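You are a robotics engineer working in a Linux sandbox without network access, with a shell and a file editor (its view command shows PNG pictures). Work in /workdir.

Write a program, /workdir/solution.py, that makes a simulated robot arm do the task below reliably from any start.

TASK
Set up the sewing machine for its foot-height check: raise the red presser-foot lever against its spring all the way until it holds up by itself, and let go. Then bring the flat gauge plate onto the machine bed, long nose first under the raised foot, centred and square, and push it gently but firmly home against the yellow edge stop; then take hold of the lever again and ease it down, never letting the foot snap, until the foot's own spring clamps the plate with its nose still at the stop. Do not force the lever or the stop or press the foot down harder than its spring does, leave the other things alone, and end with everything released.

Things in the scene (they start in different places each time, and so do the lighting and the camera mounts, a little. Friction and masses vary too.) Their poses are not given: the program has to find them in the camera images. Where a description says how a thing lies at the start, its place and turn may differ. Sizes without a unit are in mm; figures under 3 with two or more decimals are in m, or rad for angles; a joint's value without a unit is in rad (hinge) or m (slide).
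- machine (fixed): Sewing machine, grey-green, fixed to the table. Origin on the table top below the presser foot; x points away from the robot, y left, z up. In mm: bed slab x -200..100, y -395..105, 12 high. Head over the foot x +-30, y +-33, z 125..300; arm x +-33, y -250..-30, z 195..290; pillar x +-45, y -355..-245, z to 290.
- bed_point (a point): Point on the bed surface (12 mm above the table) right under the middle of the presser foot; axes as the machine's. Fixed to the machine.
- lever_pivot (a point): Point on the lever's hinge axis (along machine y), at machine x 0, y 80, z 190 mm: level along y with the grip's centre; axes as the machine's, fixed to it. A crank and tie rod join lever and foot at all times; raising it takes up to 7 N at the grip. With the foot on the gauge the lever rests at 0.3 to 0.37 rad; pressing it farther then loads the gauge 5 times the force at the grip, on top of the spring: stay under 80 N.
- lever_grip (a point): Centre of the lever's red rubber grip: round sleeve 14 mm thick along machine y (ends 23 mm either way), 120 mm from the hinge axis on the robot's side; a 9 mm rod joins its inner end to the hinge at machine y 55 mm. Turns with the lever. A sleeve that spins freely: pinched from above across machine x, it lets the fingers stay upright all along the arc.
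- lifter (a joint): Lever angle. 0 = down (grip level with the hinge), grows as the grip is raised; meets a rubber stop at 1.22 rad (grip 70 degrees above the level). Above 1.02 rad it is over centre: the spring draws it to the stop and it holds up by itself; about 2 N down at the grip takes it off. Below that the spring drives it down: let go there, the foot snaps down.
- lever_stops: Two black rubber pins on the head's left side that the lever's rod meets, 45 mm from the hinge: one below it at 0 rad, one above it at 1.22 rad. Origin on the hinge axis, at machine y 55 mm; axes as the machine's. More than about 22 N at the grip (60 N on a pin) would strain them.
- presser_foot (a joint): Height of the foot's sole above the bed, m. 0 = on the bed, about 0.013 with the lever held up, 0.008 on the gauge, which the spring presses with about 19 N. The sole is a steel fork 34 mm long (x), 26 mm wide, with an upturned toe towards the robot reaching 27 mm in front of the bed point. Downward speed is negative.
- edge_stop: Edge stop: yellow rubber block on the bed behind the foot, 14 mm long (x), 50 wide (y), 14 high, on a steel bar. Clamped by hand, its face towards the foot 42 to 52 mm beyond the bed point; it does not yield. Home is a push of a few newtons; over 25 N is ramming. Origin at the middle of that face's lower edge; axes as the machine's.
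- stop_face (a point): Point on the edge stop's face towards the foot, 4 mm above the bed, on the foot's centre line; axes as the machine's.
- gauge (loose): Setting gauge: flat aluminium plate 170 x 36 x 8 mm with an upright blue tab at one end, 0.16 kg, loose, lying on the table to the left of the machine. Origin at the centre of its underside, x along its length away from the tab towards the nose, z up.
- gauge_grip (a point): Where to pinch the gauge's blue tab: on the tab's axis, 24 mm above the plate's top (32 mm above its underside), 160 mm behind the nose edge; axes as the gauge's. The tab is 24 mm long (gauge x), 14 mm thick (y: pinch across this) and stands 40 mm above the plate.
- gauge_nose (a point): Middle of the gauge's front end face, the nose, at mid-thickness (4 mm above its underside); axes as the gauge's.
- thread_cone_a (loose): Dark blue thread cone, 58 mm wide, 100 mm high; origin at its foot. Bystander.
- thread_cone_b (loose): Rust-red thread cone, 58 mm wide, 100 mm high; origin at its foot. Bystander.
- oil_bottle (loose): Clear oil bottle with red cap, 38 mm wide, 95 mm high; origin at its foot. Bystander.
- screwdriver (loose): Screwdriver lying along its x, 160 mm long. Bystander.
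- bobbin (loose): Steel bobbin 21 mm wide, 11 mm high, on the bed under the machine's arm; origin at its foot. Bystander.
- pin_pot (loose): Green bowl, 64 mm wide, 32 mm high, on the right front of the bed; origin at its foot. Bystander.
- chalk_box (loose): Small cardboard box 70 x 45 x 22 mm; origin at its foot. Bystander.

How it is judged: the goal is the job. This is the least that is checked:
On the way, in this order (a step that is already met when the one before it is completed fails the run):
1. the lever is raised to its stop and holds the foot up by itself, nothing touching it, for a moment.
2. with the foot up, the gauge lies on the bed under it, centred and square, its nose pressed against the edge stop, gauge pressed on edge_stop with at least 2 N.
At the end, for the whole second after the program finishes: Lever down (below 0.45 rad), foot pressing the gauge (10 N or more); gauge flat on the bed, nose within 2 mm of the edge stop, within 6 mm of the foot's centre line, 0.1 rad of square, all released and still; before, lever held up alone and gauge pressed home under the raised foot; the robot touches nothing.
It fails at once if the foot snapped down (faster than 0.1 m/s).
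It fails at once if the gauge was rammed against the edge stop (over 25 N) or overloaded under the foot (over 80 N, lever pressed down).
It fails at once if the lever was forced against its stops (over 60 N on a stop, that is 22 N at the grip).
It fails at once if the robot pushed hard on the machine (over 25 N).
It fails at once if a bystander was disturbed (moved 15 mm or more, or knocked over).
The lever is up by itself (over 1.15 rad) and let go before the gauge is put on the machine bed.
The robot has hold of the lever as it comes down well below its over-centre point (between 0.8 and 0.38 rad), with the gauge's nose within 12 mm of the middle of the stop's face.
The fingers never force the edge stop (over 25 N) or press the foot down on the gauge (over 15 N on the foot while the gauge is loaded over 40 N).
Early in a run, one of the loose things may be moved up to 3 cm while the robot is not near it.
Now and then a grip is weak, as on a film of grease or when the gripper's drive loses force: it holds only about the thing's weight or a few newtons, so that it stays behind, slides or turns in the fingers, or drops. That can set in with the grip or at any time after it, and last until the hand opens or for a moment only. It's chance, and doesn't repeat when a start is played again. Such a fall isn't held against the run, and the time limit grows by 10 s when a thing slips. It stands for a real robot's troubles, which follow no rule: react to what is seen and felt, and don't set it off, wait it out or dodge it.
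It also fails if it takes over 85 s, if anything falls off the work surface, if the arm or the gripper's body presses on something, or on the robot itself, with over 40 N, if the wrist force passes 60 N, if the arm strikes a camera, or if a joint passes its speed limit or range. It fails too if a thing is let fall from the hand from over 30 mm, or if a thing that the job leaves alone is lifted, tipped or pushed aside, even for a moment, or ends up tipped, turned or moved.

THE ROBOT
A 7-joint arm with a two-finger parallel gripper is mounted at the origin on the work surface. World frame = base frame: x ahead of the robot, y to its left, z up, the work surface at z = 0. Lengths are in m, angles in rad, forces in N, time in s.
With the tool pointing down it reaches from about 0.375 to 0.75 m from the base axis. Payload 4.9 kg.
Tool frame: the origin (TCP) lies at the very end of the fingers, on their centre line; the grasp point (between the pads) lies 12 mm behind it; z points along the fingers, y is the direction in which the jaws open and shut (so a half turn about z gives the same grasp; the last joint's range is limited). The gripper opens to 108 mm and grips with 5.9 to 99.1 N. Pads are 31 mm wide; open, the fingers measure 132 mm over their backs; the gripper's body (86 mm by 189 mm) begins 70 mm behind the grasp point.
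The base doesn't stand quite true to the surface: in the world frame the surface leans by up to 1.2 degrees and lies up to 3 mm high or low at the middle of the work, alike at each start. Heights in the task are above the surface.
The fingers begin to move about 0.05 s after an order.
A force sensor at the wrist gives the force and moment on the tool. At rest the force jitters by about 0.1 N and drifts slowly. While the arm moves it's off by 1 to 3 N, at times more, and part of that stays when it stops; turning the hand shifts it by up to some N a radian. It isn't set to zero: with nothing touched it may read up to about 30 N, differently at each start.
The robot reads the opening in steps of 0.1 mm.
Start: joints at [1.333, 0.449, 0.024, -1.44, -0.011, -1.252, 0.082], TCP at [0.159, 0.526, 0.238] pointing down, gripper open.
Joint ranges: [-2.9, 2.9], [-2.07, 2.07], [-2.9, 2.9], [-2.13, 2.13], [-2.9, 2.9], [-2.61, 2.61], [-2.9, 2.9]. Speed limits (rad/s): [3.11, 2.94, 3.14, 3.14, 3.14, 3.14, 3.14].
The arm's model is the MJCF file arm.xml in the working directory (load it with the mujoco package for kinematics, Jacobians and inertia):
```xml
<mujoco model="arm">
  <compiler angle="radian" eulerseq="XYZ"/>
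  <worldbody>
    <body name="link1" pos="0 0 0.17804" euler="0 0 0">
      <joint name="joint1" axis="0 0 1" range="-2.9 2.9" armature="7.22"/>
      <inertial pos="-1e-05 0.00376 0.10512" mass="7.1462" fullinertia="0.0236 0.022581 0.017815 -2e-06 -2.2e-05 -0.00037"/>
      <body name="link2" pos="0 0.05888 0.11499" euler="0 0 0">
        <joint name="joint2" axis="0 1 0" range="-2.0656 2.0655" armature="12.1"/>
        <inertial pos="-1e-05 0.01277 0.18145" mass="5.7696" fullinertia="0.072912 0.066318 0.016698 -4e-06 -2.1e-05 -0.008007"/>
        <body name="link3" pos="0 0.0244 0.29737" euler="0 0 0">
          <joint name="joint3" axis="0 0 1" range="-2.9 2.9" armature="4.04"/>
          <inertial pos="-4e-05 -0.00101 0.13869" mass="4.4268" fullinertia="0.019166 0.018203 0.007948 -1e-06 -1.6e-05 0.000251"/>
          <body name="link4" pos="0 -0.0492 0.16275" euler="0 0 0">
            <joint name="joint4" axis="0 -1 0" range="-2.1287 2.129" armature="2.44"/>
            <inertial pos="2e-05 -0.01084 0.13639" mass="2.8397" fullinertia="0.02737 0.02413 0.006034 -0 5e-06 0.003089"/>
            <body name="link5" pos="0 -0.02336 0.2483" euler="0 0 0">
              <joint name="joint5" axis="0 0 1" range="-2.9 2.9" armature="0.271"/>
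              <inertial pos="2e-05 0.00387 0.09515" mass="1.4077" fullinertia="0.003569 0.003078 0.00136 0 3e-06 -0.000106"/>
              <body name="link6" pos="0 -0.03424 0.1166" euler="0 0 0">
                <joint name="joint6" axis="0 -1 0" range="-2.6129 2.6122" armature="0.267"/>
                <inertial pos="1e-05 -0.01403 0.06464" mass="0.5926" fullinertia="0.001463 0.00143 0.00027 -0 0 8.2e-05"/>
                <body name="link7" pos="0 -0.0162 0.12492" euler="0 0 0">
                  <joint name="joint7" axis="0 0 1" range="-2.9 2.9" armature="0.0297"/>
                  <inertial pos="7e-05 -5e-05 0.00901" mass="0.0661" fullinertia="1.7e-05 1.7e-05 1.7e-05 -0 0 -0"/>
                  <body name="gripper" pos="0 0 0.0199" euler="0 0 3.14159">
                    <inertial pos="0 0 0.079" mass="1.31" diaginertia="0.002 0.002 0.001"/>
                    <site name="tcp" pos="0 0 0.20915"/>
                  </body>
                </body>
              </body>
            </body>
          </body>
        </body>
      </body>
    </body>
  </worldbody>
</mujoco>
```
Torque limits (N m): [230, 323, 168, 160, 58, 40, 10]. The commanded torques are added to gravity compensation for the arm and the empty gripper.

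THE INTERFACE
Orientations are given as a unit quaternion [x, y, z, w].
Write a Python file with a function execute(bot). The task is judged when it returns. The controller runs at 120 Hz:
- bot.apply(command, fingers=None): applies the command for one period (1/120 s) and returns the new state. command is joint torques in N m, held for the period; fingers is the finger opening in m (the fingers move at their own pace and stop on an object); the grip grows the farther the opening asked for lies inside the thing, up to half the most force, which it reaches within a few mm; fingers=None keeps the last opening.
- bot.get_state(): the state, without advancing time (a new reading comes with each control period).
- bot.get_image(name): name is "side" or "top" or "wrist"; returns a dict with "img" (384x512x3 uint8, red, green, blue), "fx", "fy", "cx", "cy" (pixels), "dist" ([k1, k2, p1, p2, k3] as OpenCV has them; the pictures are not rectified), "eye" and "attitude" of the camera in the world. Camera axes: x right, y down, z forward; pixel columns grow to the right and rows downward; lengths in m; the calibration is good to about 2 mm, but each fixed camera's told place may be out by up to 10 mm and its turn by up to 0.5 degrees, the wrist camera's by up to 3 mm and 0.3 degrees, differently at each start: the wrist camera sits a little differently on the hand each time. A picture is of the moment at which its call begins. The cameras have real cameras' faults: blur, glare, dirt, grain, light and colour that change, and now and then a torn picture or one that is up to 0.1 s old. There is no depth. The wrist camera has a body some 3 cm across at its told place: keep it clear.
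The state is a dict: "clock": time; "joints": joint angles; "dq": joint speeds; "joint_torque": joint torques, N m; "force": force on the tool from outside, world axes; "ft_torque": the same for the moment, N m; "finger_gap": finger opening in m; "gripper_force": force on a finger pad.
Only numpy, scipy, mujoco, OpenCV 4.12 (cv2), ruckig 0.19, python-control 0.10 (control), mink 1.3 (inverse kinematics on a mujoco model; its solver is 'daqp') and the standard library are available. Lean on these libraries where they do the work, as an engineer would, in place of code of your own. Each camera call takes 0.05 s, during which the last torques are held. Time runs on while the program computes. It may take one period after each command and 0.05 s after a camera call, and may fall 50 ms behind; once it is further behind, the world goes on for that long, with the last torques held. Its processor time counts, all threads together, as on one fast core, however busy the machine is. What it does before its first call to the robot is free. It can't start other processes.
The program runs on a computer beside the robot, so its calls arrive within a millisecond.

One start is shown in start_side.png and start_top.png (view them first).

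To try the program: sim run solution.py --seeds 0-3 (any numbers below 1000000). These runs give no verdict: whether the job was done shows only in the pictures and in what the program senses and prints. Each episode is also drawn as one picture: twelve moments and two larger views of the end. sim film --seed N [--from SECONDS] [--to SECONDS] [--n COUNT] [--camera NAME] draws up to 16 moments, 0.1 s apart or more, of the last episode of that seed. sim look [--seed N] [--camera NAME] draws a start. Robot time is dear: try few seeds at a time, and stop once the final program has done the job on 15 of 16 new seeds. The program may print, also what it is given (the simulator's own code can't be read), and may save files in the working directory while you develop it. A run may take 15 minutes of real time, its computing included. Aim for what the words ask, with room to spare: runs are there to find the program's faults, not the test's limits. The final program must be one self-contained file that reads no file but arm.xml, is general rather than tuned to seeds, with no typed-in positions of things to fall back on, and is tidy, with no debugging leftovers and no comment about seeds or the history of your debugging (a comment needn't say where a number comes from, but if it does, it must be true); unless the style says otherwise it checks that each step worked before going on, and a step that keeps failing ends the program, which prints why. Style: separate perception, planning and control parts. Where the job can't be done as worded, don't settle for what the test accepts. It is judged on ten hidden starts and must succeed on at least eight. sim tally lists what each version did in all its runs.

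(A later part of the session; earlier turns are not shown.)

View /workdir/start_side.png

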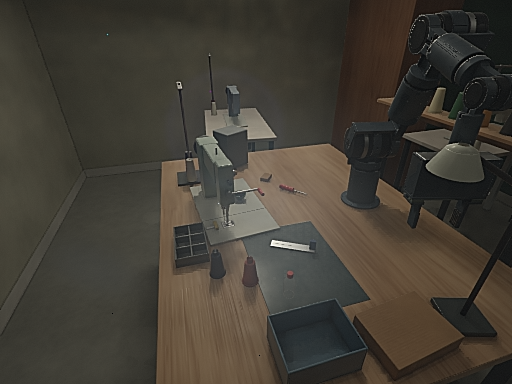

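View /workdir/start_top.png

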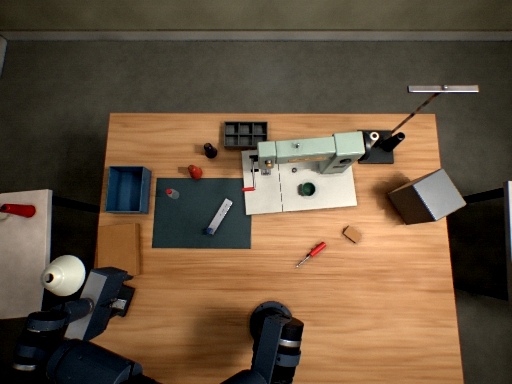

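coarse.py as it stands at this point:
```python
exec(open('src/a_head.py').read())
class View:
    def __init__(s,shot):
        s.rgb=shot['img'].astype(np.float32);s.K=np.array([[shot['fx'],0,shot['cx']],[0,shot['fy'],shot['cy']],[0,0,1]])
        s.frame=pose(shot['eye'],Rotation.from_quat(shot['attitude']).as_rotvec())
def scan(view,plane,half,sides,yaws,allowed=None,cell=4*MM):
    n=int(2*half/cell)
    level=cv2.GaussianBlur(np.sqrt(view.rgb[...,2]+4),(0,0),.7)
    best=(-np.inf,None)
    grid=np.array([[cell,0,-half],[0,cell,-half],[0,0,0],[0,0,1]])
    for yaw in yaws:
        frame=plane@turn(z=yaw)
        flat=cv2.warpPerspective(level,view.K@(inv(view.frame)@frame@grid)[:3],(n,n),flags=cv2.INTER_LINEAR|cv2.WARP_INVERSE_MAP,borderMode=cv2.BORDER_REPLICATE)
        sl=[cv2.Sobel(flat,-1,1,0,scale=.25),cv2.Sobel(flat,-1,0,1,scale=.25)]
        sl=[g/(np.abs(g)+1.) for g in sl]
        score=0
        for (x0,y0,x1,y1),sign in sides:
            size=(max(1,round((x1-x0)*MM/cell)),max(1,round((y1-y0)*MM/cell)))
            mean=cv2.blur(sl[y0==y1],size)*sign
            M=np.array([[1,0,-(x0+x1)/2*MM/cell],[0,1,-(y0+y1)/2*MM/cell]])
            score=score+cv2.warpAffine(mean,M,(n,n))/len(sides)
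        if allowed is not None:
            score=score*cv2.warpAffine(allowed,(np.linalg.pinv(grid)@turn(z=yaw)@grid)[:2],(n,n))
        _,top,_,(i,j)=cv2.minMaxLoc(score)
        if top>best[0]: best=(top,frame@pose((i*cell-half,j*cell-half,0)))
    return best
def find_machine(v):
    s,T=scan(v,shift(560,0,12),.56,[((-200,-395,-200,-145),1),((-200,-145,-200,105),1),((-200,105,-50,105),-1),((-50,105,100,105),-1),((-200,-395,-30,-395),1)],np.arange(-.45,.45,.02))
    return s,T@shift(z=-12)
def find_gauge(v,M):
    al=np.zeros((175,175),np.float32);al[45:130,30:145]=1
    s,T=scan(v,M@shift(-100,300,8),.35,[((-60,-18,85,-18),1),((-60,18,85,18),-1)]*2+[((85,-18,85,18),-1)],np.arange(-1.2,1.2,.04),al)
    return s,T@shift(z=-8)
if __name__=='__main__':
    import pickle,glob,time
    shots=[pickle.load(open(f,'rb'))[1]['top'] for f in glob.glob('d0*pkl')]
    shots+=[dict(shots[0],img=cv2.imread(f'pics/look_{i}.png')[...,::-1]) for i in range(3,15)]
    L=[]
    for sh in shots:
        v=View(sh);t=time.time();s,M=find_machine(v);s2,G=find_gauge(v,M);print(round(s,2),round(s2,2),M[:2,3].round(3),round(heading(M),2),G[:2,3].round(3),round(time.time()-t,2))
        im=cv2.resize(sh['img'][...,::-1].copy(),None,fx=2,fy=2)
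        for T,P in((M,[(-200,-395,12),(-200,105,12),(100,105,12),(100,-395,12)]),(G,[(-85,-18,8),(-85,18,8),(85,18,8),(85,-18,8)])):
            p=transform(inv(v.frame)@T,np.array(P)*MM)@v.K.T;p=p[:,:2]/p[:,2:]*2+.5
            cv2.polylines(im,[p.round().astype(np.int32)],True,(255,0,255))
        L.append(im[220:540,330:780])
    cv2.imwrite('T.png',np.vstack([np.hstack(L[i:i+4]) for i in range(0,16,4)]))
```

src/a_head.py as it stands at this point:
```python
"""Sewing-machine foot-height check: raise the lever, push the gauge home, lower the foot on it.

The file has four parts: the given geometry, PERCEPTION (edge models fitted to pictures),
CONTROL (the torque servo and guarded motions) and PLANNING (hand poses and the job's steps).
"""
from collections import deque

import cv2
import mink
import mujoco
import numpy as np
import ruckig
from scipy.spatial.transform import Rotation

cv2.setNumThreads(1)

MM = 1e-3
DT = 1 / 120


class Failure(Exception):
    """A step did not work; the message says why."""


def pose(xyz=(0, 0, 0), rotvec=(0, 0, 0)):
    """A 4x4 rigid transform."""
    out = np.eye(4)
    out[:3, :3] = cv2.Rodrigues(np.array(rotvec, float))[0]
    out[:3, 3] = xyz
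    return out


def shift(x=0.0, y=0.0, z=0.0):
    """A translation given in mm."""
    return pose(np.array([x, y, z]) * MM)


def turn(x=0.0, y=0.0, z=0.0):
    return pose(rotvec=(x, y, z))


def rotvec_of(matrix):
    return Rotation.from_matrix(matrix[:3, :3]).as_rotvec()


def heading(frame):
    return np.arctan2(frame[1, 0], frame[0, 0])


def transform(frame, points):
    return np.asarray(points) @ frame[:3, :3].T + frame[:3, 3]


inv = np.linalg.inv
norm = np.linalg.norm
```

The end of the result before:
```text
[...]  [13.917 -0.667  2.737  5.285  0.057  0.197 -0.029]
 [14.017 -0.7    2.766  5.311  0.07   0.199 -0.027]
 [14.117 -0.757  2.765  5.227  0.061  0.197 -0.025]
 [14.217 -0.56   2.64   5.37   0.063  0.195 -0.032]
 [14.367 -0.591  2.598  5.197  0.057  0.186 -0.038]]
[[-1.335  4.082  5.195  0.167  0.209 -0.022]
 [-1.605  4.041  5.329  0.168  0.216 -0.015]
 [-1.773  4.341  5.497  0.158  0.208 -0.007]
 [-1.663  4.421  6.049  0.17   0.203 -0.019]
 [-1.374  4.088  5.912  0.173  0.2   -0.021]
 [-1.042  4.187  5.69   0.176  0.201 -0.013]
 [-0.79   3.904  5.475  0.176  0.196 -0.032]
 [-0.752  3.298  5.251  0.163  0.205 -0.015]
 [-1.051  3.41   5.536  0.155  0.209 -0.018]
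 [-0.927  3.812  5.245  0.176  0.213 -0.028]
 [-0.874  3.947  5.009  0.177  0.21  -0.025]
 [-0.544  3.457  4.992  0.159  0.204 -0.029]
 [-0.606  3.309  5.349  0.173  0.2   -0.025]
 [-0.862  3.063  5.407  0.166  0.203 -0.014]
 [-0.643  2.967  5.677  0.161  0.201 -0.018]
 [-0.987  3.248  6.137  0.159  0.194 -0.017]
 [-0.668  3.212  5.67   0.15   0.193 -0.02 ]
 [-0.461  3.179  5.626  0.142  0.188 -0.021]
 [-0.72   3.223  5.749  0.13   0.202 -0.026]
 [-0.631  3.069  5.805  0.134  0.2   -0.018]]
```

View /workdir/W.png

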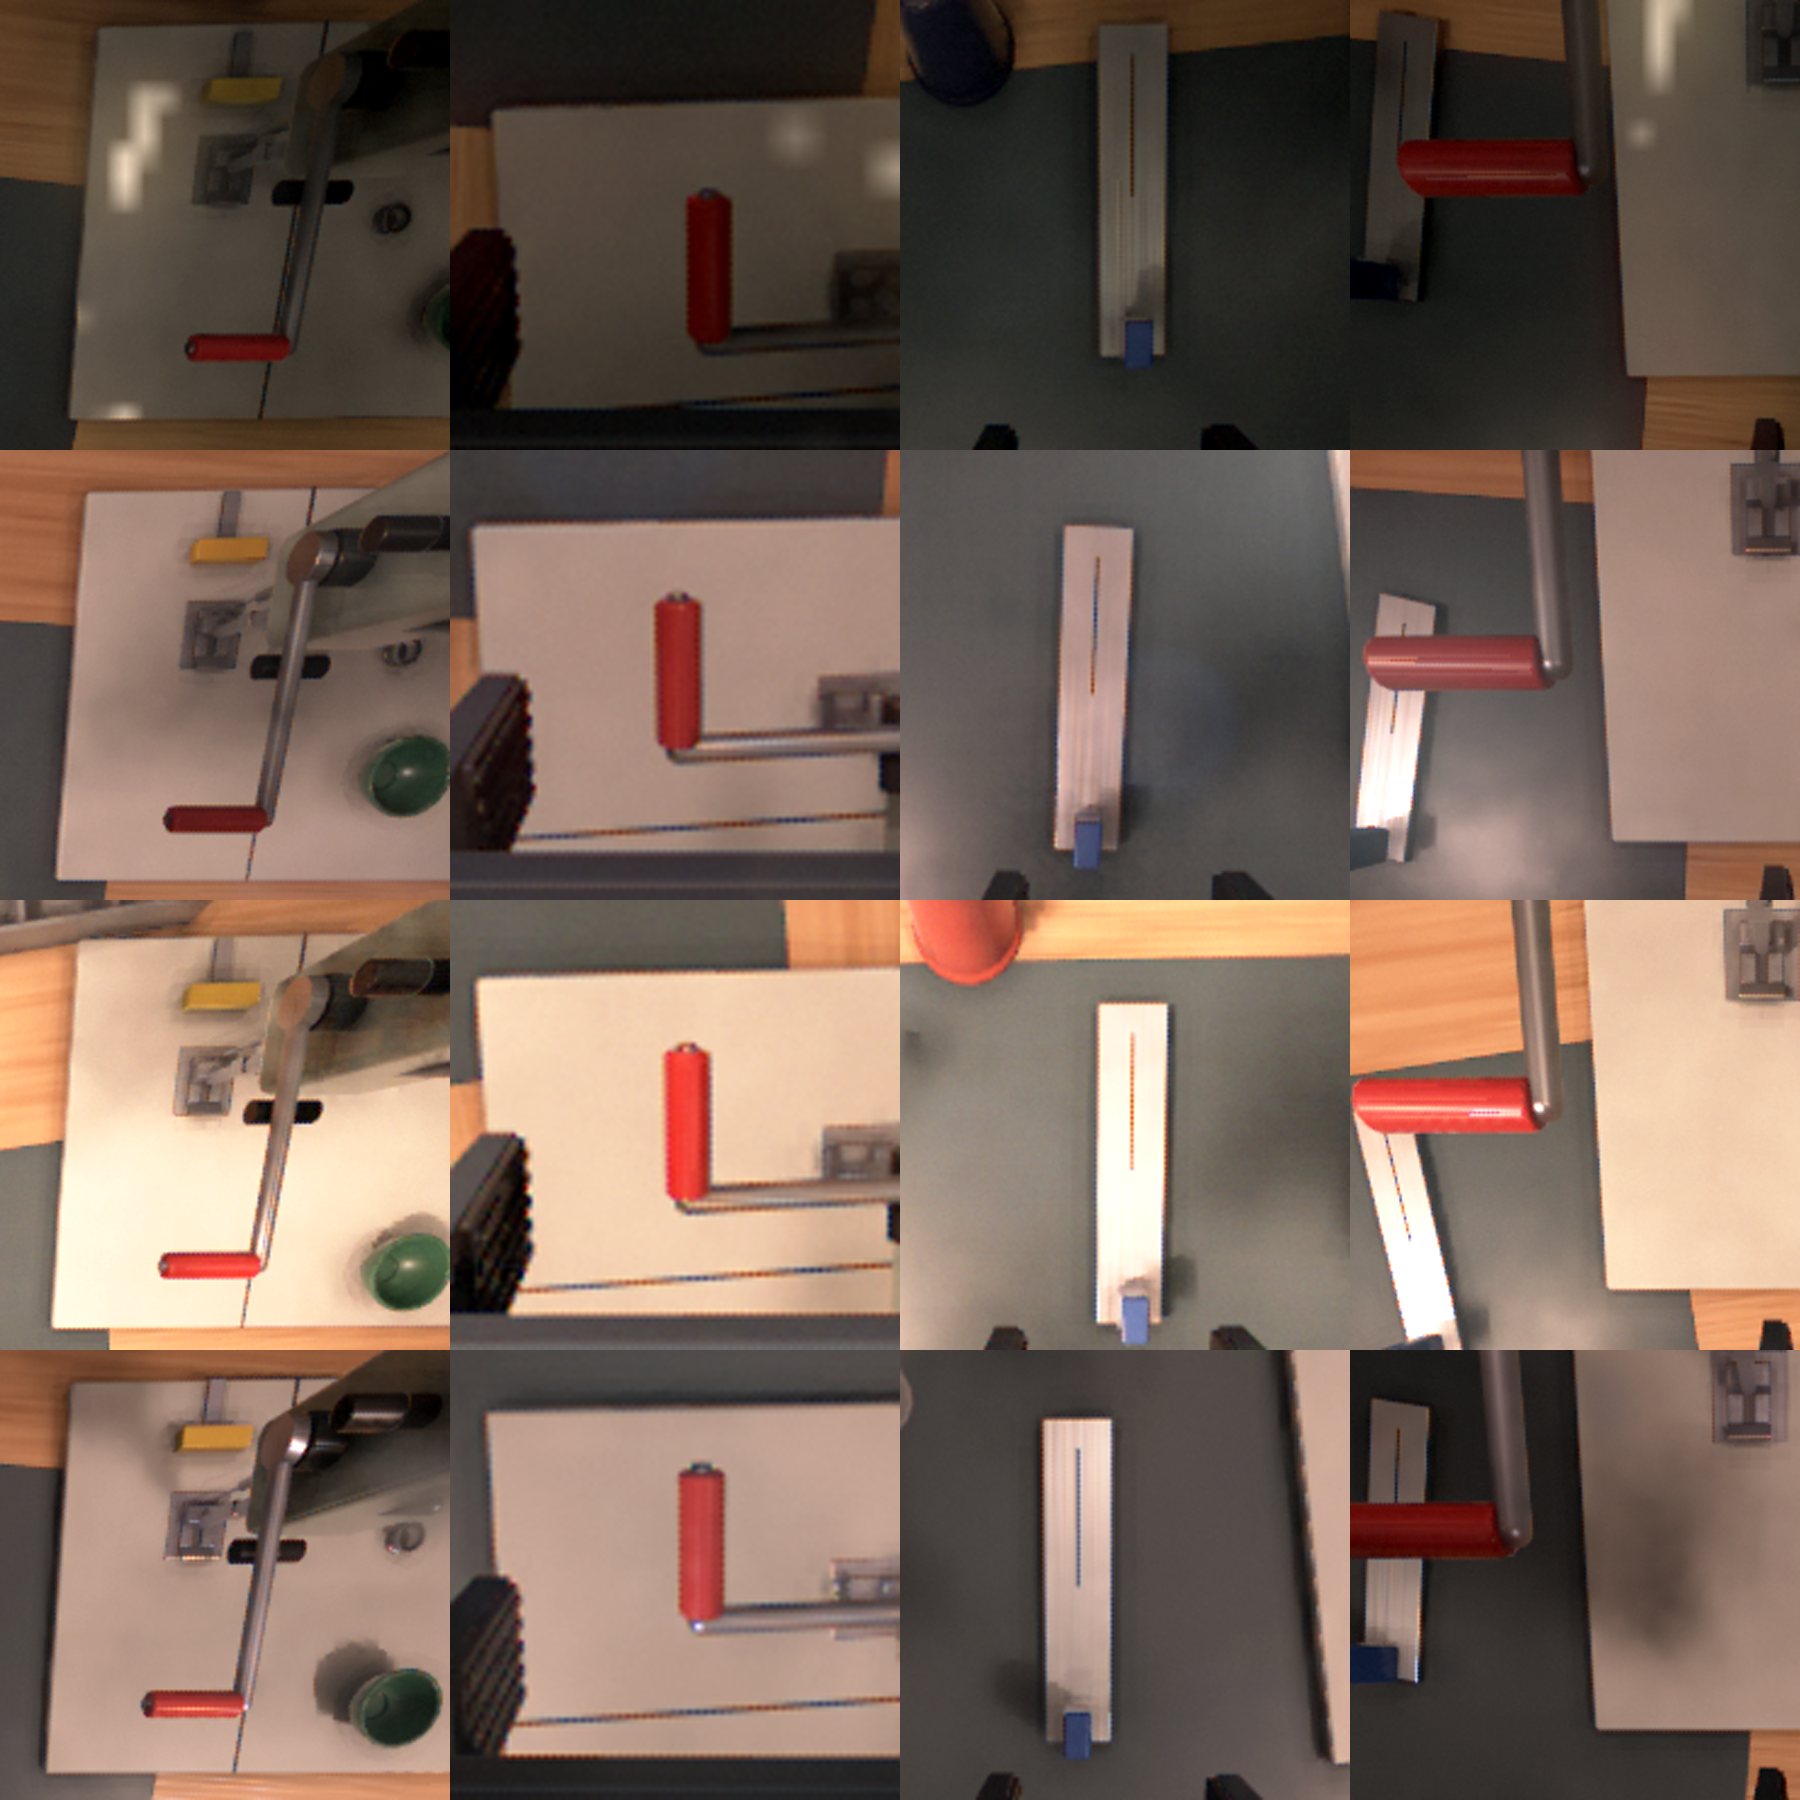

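```bash
cd /workdir; python - <<'E'
s=open('src/a_head.py').read()
s=s.replace("from collections import deque\n","from collections import deque, namedtuple\n")
s=s.replace('''DT = 1 / 120
''','''DT = 1 / 120

# Geometry from the task, in mm and rad. A box is (low corner, high corner) in its thing's frame.
BED_TOP = 12
BED = ((-200, -395, 0), (100, 105, BED_TOP))
MACHINE_BODY = (((-30, -33, 125), (30, 33, 300)), ((-33, -250, 195), (33, -30, 290)),
                ((-45, -355, 0), (45, -245, 290)))
PIVOT = (0, 80, 190)
LEVER_LENGTH, SLEEVE_RADIUS, SLEEVE_HALF = 120, 7, 23
LEVER_UP = 1.22
TOE_X = -27
STOP_X = (42, 52)
PLATE_HALF, PLATE_HALF_WIDTH, PLATE_TOP = 85, 18, 8
TAB = ((-87, -7, PLATE_TOP), (-63, 7, 48))
TAB_GRIP = (-75, 0, 32)
''')
open('src/a_head.py','w').write(s)
E
cat > src/b_perception.py <<'E'

# ------------------------------------------------------------------------------------ PERCEPTION

# A straight piece of outline from `start` to `end` (mm). `kind` is "step" (the channel is higher
# on the side that `inward` points to), "edge" (a step either way) or "line" (thin and dark).
Stroke = namedtuple("Stroke", "start end inward channel kind count")
# A fitted pose, and for each channel the share of the model's outline that was seen there.
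Fit = namedtuple("Fit", "frame support mount")


class View:
    """A rectified picture with its camera, and the boxes that block the camera's sight."""

    def __init__(self, shots, hand=None, gap=0.0):
        shot = shots[-1]
        self.matrix = np.array([[shot["fx"], 0, shot["cx"]], [0, shot["fy"], shot["cy"]], [0, 0, 1]])
        self.frame = pose(shot["eye"], Rotation.from_quat(shot["attitude"]).as_rotvec())
        a, b, c = (s["img"] for s in shots)
        self.image = np.maximum(np.minimum(a, b), np.minimum(np.maximum(a, b), c))  # median
        if np.any(shot["dist"]):
            self.image = cv2.undistort(self.image, self.matrix, np.asarray(shot["dist"]))
        self.blockers = []
        if hand is not None:
            inner = gap / MM / 2 - 2
            self.blockers = [(hand, ((-47, -110, -170), (47, 110, -65))),
                             (hand, ((-19, inner, -90), (19, inner + 22, 2))),
                             (hand, ((-19, -inner - 22, -90), (19, -inner, 2)))]
        self._channels = {}

    def channel(self, name):
        """A colour mix of the picture's square root, which evens out the grain."""
        if name not in self._channels:
            mix, blur = {"grey": ((0.3, 0.4, 0.3), 0.6), "pale": ((0, 0.2, 0.8), 0.7),
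                         "red": ((1, -1, 0), 0.9), "blue": ((-0.6, -0.4, 1), 0.9),
                         "yellow": ((0.5, 0.5, -1), 0.9)}[name]
            level = cv2.sqrt(self.image.astype(np.float32) + 6)
            mixed = cv2.transform(level, np.array([mix], np.float32))
            self._channels[name] = cv2.GaussianBlur(mixed, (0, 0), blur)
        return self._channels[name]

    def sample(self, name, pixels):
        pixels = pixels.astype(np.float32)
        return cv2.remap(self.channel(name), pixels[..., 0], pixels[..., 1], cv2.INTER_LINEAR,
                         borderMode=cv2.BORDER_REPLICATE)

    def project(self, to_camera, points):
        image = transform(to_camera, points) @ self.matrix.T
        return image[..., :2] / np.maximum(image[..., 2:], 1e-3)

    def unblocked(self, points, blockers):
        """Which world points have a free line of sight."""
        free = np.ones(len(points), bool)
        for frame, box in self.blockers + blockers:
            to_box = inv(frame)
            eye = transform(to_box, self.frame[:3, 3])
            hits = (np.array(box)[:, None] * MM - eye) / (transform(to_box, points) - eye + 1e-12)
            enter, leave = hits.min(0).max(1), hits.max(0).min(1)
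            free &= (enter > leave) | (enter > 1) | (leave < 0)
        return free


def scan_outline(view, plane, half, cell, strokes, yaws, keep_alive):
    """Try a flat outline at every place within `half` (x, y) mm of `plane` and at every yaw.

    Returns the best score (0 to 1) and pose.
    """
    extent = max(norm(end[:2]) for s in strokes for end in (s.start, s.end))
    middle = int((norm(half) + extent) / cell)
    size = (2 * middle + 1,) * 2
    grid = np.array([[cell * MM, 0, -middle * cell * MM], [0, cell * MM, -middle * cell * MM],
                     [0, 0, strokes[0].start[2] * MM], [0, 0, 1]])
    span = int(norm(half) / cell)
    xs, ys = np.meshgrid(*[np.arange(-span, span + 1) * cell] * 2)
    best = (-1.0, plane)
    for yaw in yaws:
        frame = plane @ turn(z=yaw)
        flat = cv2.warpPerspective(
            view.channel(strokes[0].channel), view.matrix @ (inv(view.frame) @ frame @ grid)[:3],
            size, flags=cv2.INTER_LINEAR | cv2.WARP_INVERSE_MAP, borderMode=cv2.BORDER_REPLICATE)
        slopes = [cv2.Sobel(flat, -1, 1 - axis, axis, scale=0.25) for axis in (0, 1)]
        slopes = [slope / (np.abs(slope) + 0.25 * cell) for slope in slopes]
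        score = 0
        for stroke in strokes:
            start, end = np.array(stroke.start[:2]) / cell, np.array(stroke.end[:2]) / cell
            axis = int(stroke.inward[1] != 0)
            window = tuple(max(1, round(length)) for length in np.abs(end - start))
            mean = cv2.getRectSubPix(cv2.blur(slopes[axis], window), xs.shape,
                                     tuple(middle + (start + end) / 2))
            score = score + (mean * stroke.inward[axis] if stroke.kind == "step" else np.abs(mean))
        cos, sin = np.cos(yaw), np.sin(yaw)
        score *= (np.abs(cos * xs - sin * ys) <= half[0]) & (np.abs(sin * xs + cos * ys) <= half[1])
        at = np.unravel_index(score.argmax(), score.shape)
        if score[at] / len(strokes) > best[0]:
            best = (score[at] / len(strokes), frame @ shift(xs[at], ys[at]))
        keep_alive()
    return best


def match_outline(view, mount, frame, strokes, reach, blockers):
    """Look across each visible piece of outline for its image, up to `reach` pixels away.

    Returns model points, image normals, matched pixels, weights and channel names.
    """
    counts = [s.count for s in strokes]
    points = np.vstack([np.linspace(s.start, s.end, s.count) for s in strokes]) * MM
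    along, inward, channel, kind = (np.repeat(column, counts, axis=0) for column in zip(
        *[(np.subtract(s.end, s.start), s.inward, s.channel, s.kind) for s in strokes]))
    to_camera = inv(view.frame @ mount) @ frame
    pixels = view.project(to_camera, points)
    tangent = view.project(to_camera, points + 1e-6 * along) - pixels
    tangent /= norm(tangent, axis=1, keepdims=True) + 1e-12
    normal = tangent[:, ::-1] * (1, -1)
    side = view.project(to_camera, points + 1e-4 * inward) - pixels
    normal *= np.sign((side * normal).sum(1, keepdims=True))
    seen = ((pixels > 4) & (pixels < np.array(view.image.shape[1::-1]) - 5)).all(1)
    seen &= view.unblocked(transform(frame, points), blockers)

    offsets = np.arange(-reach - 1.5, reach + 1.6, 0.5)
    rays = pixels[:, None] + offsets[:, None] * normal[:, None]
    profile = np.zeros(rays.shape[:2])
    for name in set(channel):
        rows = channel == name
        profile[rows] = np.mean([view.sample(name, rays[rows] + k * tangent[rows, None])
                                 for k in (-1.5, -0.5, 0.5, 1.5)], axis=0)
    slope = profile[:, 4:-2] - profile[:, 2:-4]
    valley = np.minimum(profile[:, 6:], profile[:, :-6]) - profile[:, 3:-3]
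    response = np.select([kind[:, None] == "step", kind[:, None] == "edge"],
                         [slope, np.abs(slope)], valley)
    offsets = offsets[3:-3]
    inner = response[:, 1:-1]
    peaks = inner * ((inner >= response[:, :-2]) & (inner > response[:, 2:]))
    best = (peaks * (1 - 0.4 * (offsets[1:-1] / reach) ** 2)).argmax(1)
    rows = np.arange(len(points))
    left, top, right = (response[rows, best + k] for k in range(3))
    fine = np.clip((right - left) / (2 * top - left - right + 1e-9) / 4, -0.25, 0.25)
    matched = pixels + (offsets[best + 1] + fine)[:, None] * normal
    weight = np.clip((peaks[rows, best] - 0.04) / 0.2, 0, 1)
    return points[seen], normal[seen], matched[seen], weight[seen], channel[seen]


def fit_outline(views, model, guess, spread, reaches, blockers, keep_alive, calibrate=False):
    """Fit the pose of `model` (camera position in mm -> strokes) to the views.

    `spread` is the doubt in `guess` along and about its axes (mm, rad). With `calibrate`, the
    error of the camera's mount is fitted too.
    """
    scale = np.array([*spread, *((2, 2, 2, 0.004, 0.004, 0.004) if calibrate else (0,) * 6)])
    scale = scale * ((MM, MM, MM, 1, 1, 1) * 2)
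    free = scale > 0

    def unpack(unknowns):
        values = np.zeros(12)
        values[free] = unknowns * scale[free]
        return guess @ pose(values[:3], values[3:6]), pose(values[6:9], values[9:])

    def misses(unknowns):
        frame, mount = unpack(unknowns)
        return np.concatenate([
            ((view.project(inv(view.frame @ mount) @ frame, points) - matched) * normal).sum(1)
            for view, (points, normal, matched, _, _) in zip(views, matches)])

    unknowns, unit = np.zeros(free.sum()), np.eye(free.sum())
    for reach in reaches:
        frame, mount = unpack(unknowns)
        matches = []
        for view in views:
            strokes = model((inv(frame) @ view.frame)[:3, 3] / MM)
            matches.append(match_outline(view, mount, frame, strokes, reach, blockers))
            keep_alive()
        weight, channel = (np.concatenate([m[k] for m in matches]) for k in (3, 4))
        miss = misses(unknowns)
        jacobian = np.array([(misses(unknowns + 1e-3 * e) - miss) / 1e-3 for e in unit])
        for softness in (1, 0.5, 0.25, 0.25):  # Gauss-Newton steps with Cauchy weights
            weighted = jacobian * weight / (1 + (miss / (softness * reach)) ** 2)
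            unknowns -= np.linalg.solve(weighted @ jacobian.T + unit, weighted @ miss + unknowns)
            miss = misses(unknowns)
        keep_alive()
    agrees = (np.abs(miss) < 1) & (weight > 0.2)
    frame, mount = unpack(unknowns)
    return Fit(frame, {str(name): agrees[channel == name].mean() for name in set(channel)}, mount)


def box_silhouette(box, eye, channel):
    """The edges that bound a coloured box as it is seen from `eye`."""
    box, strokes = np.array(box, float), []
    for axis in range(3):
        u, v = (axis + 1) % 3, (axis + 2) % 3
        for i, j in ((0, 0), (0, 1), (1, 0), (1, 1)):
            if ((eye[u] - box[i, u]) * (i - 0.5) > 0) != ((eye[v] - box[j, v]) * (j - 0.5) > 0):
                ends = box + [[3], [-3]]
                ends[:, u], ends[:, v] = box[i, u], box[j, v]
                strokes.append(Stroke(*ends, box.mean(0) - ends.mean(0), channel, "step", 5))
    return strokes


def bed_outline():
    (front, right, _), (back, left, top) = BED
    return [Stroke((front, right + 5, top), (front, -150, top), (1, 0, 0), "pale", "step", 14),
            Stroke((front, -140, top), (front, left - 5, top), (1, 0, 0), "pale", "step", 20),
            Stroke((front + 5, left, top), (-55, left, top), (0, -1, 0), "pale", "step", 14),
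            Stroke((-45, left, top), (back - 5, left, top), (0, -1, 0), "pale", "step", 14),
            Stroke((front + 5, right, top), (-30, right, top), (0, 1, 0), "pale", "step", 14),
            Stroke((back, -40, top), (back, left - 5, top), (-1, 0, 0), "pale", "step", 14)]


def sleeve_outline(eye, centre=(-LEVER_LENGTH, 0, 0)):
    """The red sleeve's silhouette, by default in the lever's frame."""
    centre, axis = np.array(centre, float), np.array([0, 1.0, 0])
    facing = (eye - centre) * (1, 0, 1)
    facing /= norm(facing)
    across, strokes = np.cross(axis, facing), []
    for sign in (1, -1):
        flank, length = centre + sign * SLEEVE_RADIUS * across, (SLEEVE_HALF - 4) * axis
        strokes.append(Stroke(flank - length, flank + length, -sign * across, "red", "step", 12))
        end = centre + sign * SLEEVE_HALF * axis
        if sign * (eye - end)[1] < 0:  # an end face in view shows the steel core and is left out
            rim = end + SLEEVE_RADIUS * facing
            strokes.append(Stroke(rim - 2 * across, rim + 2 * across, -sign * axis, "red", "step", 4))
    return strokes


def machine_outline(eye):
    """The bed, and the sleeve with the lever down."""
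    return bed_outline() + sleeve_outline(eye, np.subtract(PIVOT, (LEVER_LENGTH, 0, 0)))


def plate_outline(kind):
    """The long sides and the nose of the gauge's top face."""
    x, y, z = PLATE_HALF, PLATE_HALF_WIDTH, PLATE_TOP
    return [Stroke((a, sign * y, z), (b, sign * y, z), (0, -sign, 0), "grey", kind, 10)
            for sign in (1, -1) for a, b in ((-60, 8), (14, x - 3))
            ] + [Stroke((x, 3 - y, z), (x, y - 3, z), (-1, 0, 0), "grey", kind, 8)]


def gauge_outline(eye):
    """The plate, the centre line scribed on it, and the blue tab."""
    scribe = Stroke((4, 0, PLATE_TOP), (66, 0, PLATE_TOP), (0, 1, 0), "grey", "line", 12)
    return plate_outline("edge") + [scribe] + box_silhouette(TAB, eye, "blue")


def stop_outline(eye):
    return box_silhouette(((0, -25, 0), (14, 25, 14)), eye, "yellow")

E
cat > off.py <<'E'
exec(open('src/a_head.py').read()+open('src/b_perception.py').read())
import pickle,glob,time
np.set_printoptions(precision=1,suppress=True,linewidth=200)
ka=lambda:None
def d(T): return np.r_[T[:3,3]/MM,rotvec_of(T)*1000]
def draw(im,v,T,model,k=2):
    for s in model((inv(T)@v.frame)[:3,3]/MM):
        p=v.project(inv(v.frame)@T,np.linspace(s.start,s.end,s.count)*MM)
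        for q in p: cv2.circle(im,tuple(np.clip((q*k+(k-1)/2).round(),-9,9999).astype(int)),1,(0,255,0),-1)
if __name__=='__main__':
  R=[]
  for f in sorted(glob.glob('data/s_*')):
    top,M0,G0,out,log=pickle.load(open(f,'rb'))
    tv=View([top]*3);t=time.time()
    s,M=scan_outline(tv,shift(600),(200,300),4,bed_outline()[:5],np.arange(-.5,.5,.02),ka);print('scan',s,d(inv(M0)@M),time.time()-t)
    V=[View([o[1]]*3,o[0],g) for o,g in zip(out,[.108,.108,.05,.05,.014,.06,.06])]
    bl=[(M,b) for b in MACHINE_BODY]
    for idx in [(0,),(0,1),(0,3,1),range(7)]:
        t=time.time();F=fit_outline([V[i] for i in idx],machine_outline,M,(15,15,4,.015,.015,.03),(14,8,4,3,2),bl,ka,True)
        print(idx,d(F.frame),d(F.mount),{k:round(float(x),2) for k,x in F.support.items()},round(time.time()-t,2))
    for v in V: v.frame=v.frame@F.mount
    M=F.frame
    for i in (0,5):
        S=fit_outline([V[i]],stop_outline,M@shift(47,0,12),(5,5,0,0,0,0),(5,3,2),bl,ka);print('stop',d(inv(M)@S.frame),S.support)
    g=inv(M)@G0;G=M@pose((g[0,3],g[1,3],0),(0,0,heading(g)))
    for idx in [(0,),(1,),(5,),(6,),range(7)]:
        S=fit_outline([V[i] for i in idx],gauge_outline,G,(15,15,3,.1,.05,.1),(12,6,3,2),bl,ka);print('gauge',d(inv(M)@S.frame),S.support)
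    row=[]
    for i in (0,1,6):
        im=cv2.resize(V[i].image,None,fx=2,fy=2);draw(im,V[i],M,machine_outline);draw(im,V[i],S.frame,gauge_outline);row.append(im[:500,350:1000])
    R.append(np.hstack(row))
    if '305004' in f:
        for y in (0,):
            for px in[(275,93),(275,80)]:
                v=V[3];C=inv(M)@v.frame;print('knob ray',C[:3,3]/MM,C[:3,:3]@inv(v.matrix)@[*px,1]*100)
  cv2.imwrite('W.png',np.vstack(R)[...,::-1])
E
python off.py
```

View /workdir/W.png

```text
scan 0.7403437 [-0.6  0.1  0.   0.   0.  10. ] 0.17323040962219238
(0,) [649.1  24.2  -3.1 -13.2  -8.3 118. ] [-0.2  0.3 -0.7 -0.4 -0.6 -0.2] {'red': 1.0, 'pale': 1.0} 0.02
(0, 1) [649.8  20.8  -2.6 -16.2  -8.8 117.7] [ 1.7 -0.1 -0.6  0.   2.5  0.8] {'red': 1.0, 'pale': 1.0} 0.02
(0, 3, 1) [649.6  20.8  -1.8 -22.1  -6.7 118.1] [ 1.6  0.  -0.4  0.3  2.5  1.3] {'red': 1.0, 'pale': 0.99} 0.03
range(0, 7) [649.6  20.7  -1.4 -22.   -8.3 116.9] [1.1 0.8 0.3 2.1 4.1 1.7] {'red': 1.0, 'pale': 0.96} 0.07
stop [45.8 -2.2 12.  -0.  -0.   0. ] {'yellow': np.float64(0.9444444444444444)}
stop [46.3 -2.3 12.  -0.  -0.   0. ] {'yellow': np.float64(0.92)}
gauge [ -75.9  251.3   -0.3    3.4    0.1 -301.8] {'grey': np.float64(0.45), 'blue': np.float64(0.06666666666666667)}
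gauge [ -78.7  246.    -0.2    8.3  -35.1 -200.8] {'grey': np.float64(0.9), 'blue': np.float64(0.3)}
gauge [ -70.5  265.3    0.   -10.7    1.6 -494.3] {'grey': np.float64(0.25), 'blue': np.float64(0.0)}
gauge [ -78.3  267.5    0.8   35.8    6.6 -214.9] {'grey': np.float64(0.5), 'blue': np.float64(0.2)}
gauge [ -79.3  248.8    3.6 -480.9  -87.  -329.2] {'grey': np.float64(0.4142857142857143), 'blue': np.float64(0.03428571428571429)}
scan 0.69277686 [-0.6 -2.4  0.   0.   0.  10. ] 0.18008017539978027
(0,) [629.2  48.9  -2.1 -12.6 -11.6  72. ] [-0.   0.  -0.5 -0.4 -0.4 -0.4] {'red': 1.0, 'pale': 1.0} 0.01
(0, 1) [627.1  49.   -2.3 -12.3  -9.5  71.8] [-0.1  1.  -0.3 -2.3 -0.6 -0.3] {'red': 1.0, 'pale': 1.0} 0.02
(0, 3, 1) [626.7  48.6  -1.6 -21.   -9.1  72.7] [-0.7  1.5 -0.3 -2.1 -0.6  0.6] {'red': 1.0, 'pale': 0.98} 0.03
range(0, 7) [626.7  48.4  -1.5 -21.3  -9.9  71.6] [-1.4  2.3  0.3 -0.2  1.   1.5] {'red': 0.93, 'pale': 0.97} 0.07
stop [50.4 -2.1 12.   0.   0.   0. ] {'yellow': np.float64(1.0)}
stop [52.  -3.6 12.   0.   0.   0. ] {'yellow': np.float64(0.9)}
gauge [-128.6  246.1   -0.1    3.5   -1.  -239. ] {'grey': np.float64(1.0)}
gauge [-128.4  246.5   -0.2    2.9  -13.4 -240.3] {'grey': np.float64(1.0), 'blue': np.float64(0.6666666666666666)}
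gauge [-129.3  246.3    1.4    9.9  -25.3 -237.6] {'grey': np.float64(0.9833333333333333), 'blue': np.float64(0.7222222222222222)}
gauge [-128.2  245.9   -0.5  -26.2   -8.  -238.8] {'grey': np.float64(1.0), 'blue': np.float64(0.8)}
gauge [-128.8  246.1    2.2   -1.6   -1.1 -237.2] {'grey': np.float64(0.9701492537313433), 'blue': np.float64(0.7745098039215687)}
scan 0.70437515 [  3.9  -3.5   0.    0.    0.  -10. ] 0.1886284351348877
(0,) [ 657.    15.6   -2.4   -8.8   -9.4 -125.9] [ 0.1 -0.  -0.6 -0.2  0.1  0.1] {'red': 1.0, 'pale': 1.0} 0.02
(0, 1) [ 657.5   14.2   -2.2  -10.1  -10.1 -125.9] [ 0.7 -0.4 -0.7  0.5  1.2  0.5] {'red': 1.0, 'pale': 1.0} 0.02
(0, 3, 1) [ 657.1   14.    -1.4  -17.    -8.5 -124.9] [ 0.1 -0.2 -0.6  0.6  1.6  1.3] {'red': 1.0, 'pale': 0.97} 0.03
range(0, 7) [ 657.    13.8   -1.1  -18.2  -11.1 -126.3] [-0.8  1.2 -0.1  3.9  3.6  3.1] {'red': 0.98, 'pale': 0.96} 0.07
stop [51.3 -1.7 12.  -0.   0.   0. ] {'yellow': np.float64(1.0)}
stop [51.8 -1.9 12.  -0.   0.   0. ] {'yellow': np.float64(0.9666666666666667)}
gauge [-172.2  250.5    0.6   11.8   -4.3  115.1] {'grey': np.float64(1.0)}
gauge [-167.4  233.8    0.8  -13.1   -7.5  112.8] {'grey': np.float64(1.0), 'blue': np.float64(0.7)}
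gauge [-167.   233.1    0.7  -49.5  -19.3  114.1] {'grey': np.float64(1.0), 'blue': np.float64(0.18181818181818182)}
gauge [-167.2  233.6    0.9   -9.7   -1.1  112.8] {'grey': np.float64(1.0)}
gauge [-167.6  233.6    2.4  -10.1   -5.2  113.3] {'grey': np.float64(0.907608695652174), 'blue': np.float64(0.5633802816901409)}
knob ray [-122.5   10.6  442.8] [  40.2   -7.9 -102.5]
knob ray [-122.5   10.6  442.8] [  46.2   -8.  -102.8]
scan 0.71735865 [-1.1 -2.8  0.   0.   0.  10. ] 0.16774439811706543
(0,) [592.3 104.   -3.3 -22.4  -7.   72.7] [ 0.1  0.2 -0.8 -0.2 -0.5 -0.2] {'red': 1.0, 'pale': 1.0} 0.01
(0, 1) [592.1 103.1  -3.3 -22.3  -8.2  72.2] [ 0.9  0.8 -0.5  0.7 -0.5  0.1] {'red': 1.0, 'pale': 1.0} 0.02
(0, 3, 1) [592.6 103.5  -2.6 -21.5  -8.   74.6] [ 1.1  0.9 -0.6  1.   0.4 -2.1] {'red': 1.0, 'pale': 0.94} 0.03
range(0, 7) [592.8 103.6  -2.7 -21.8  -9.   75.8] [ 0.6  1.3  0.   2.1  1.8 -3. ] {'red': 1.0, 'pale': 0.97} 0.06
stop [51.8 -1.3 12.  -0.  -0.  -0. ] {'yellow': np.float64(0.6666666666666666)}
stop [51.7 -1.8 12.  -0.  -0.  -0. ] {'yellow': np.float64(0.8666666666666667)}
gauge [ -81.4  228.3   -0.1   -5.     1.5 -159.2] {'grey': np.float64(1.0), 'blue': np.float64(0.8333333333333334)}
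gauge [ -81.5  229.3    0.6   25.2   -5.8 -160.9] {'grey': np.float64(1.0), 'blue': np.float64(0.9666666666666667)}
gauge [ -83.   228.7    2.1    6.8  -24.2 -160.2] {'grey': np.float64(1.0), 'blue': np.float64(0.7222222222222222)}
gauge [ -83.5  229.     2.4    1.2  -52.7 -157.1] {'grey': np.float64(1.0), 'blue': np.float64(0.6666666666666666)}
gauge [ -81.7  228.8    1.1    6.1   -3.8 -159.1] {'grey': np.float64(0.9761336515513126), 'blue': np.float64(0.8012422360248447)}
```

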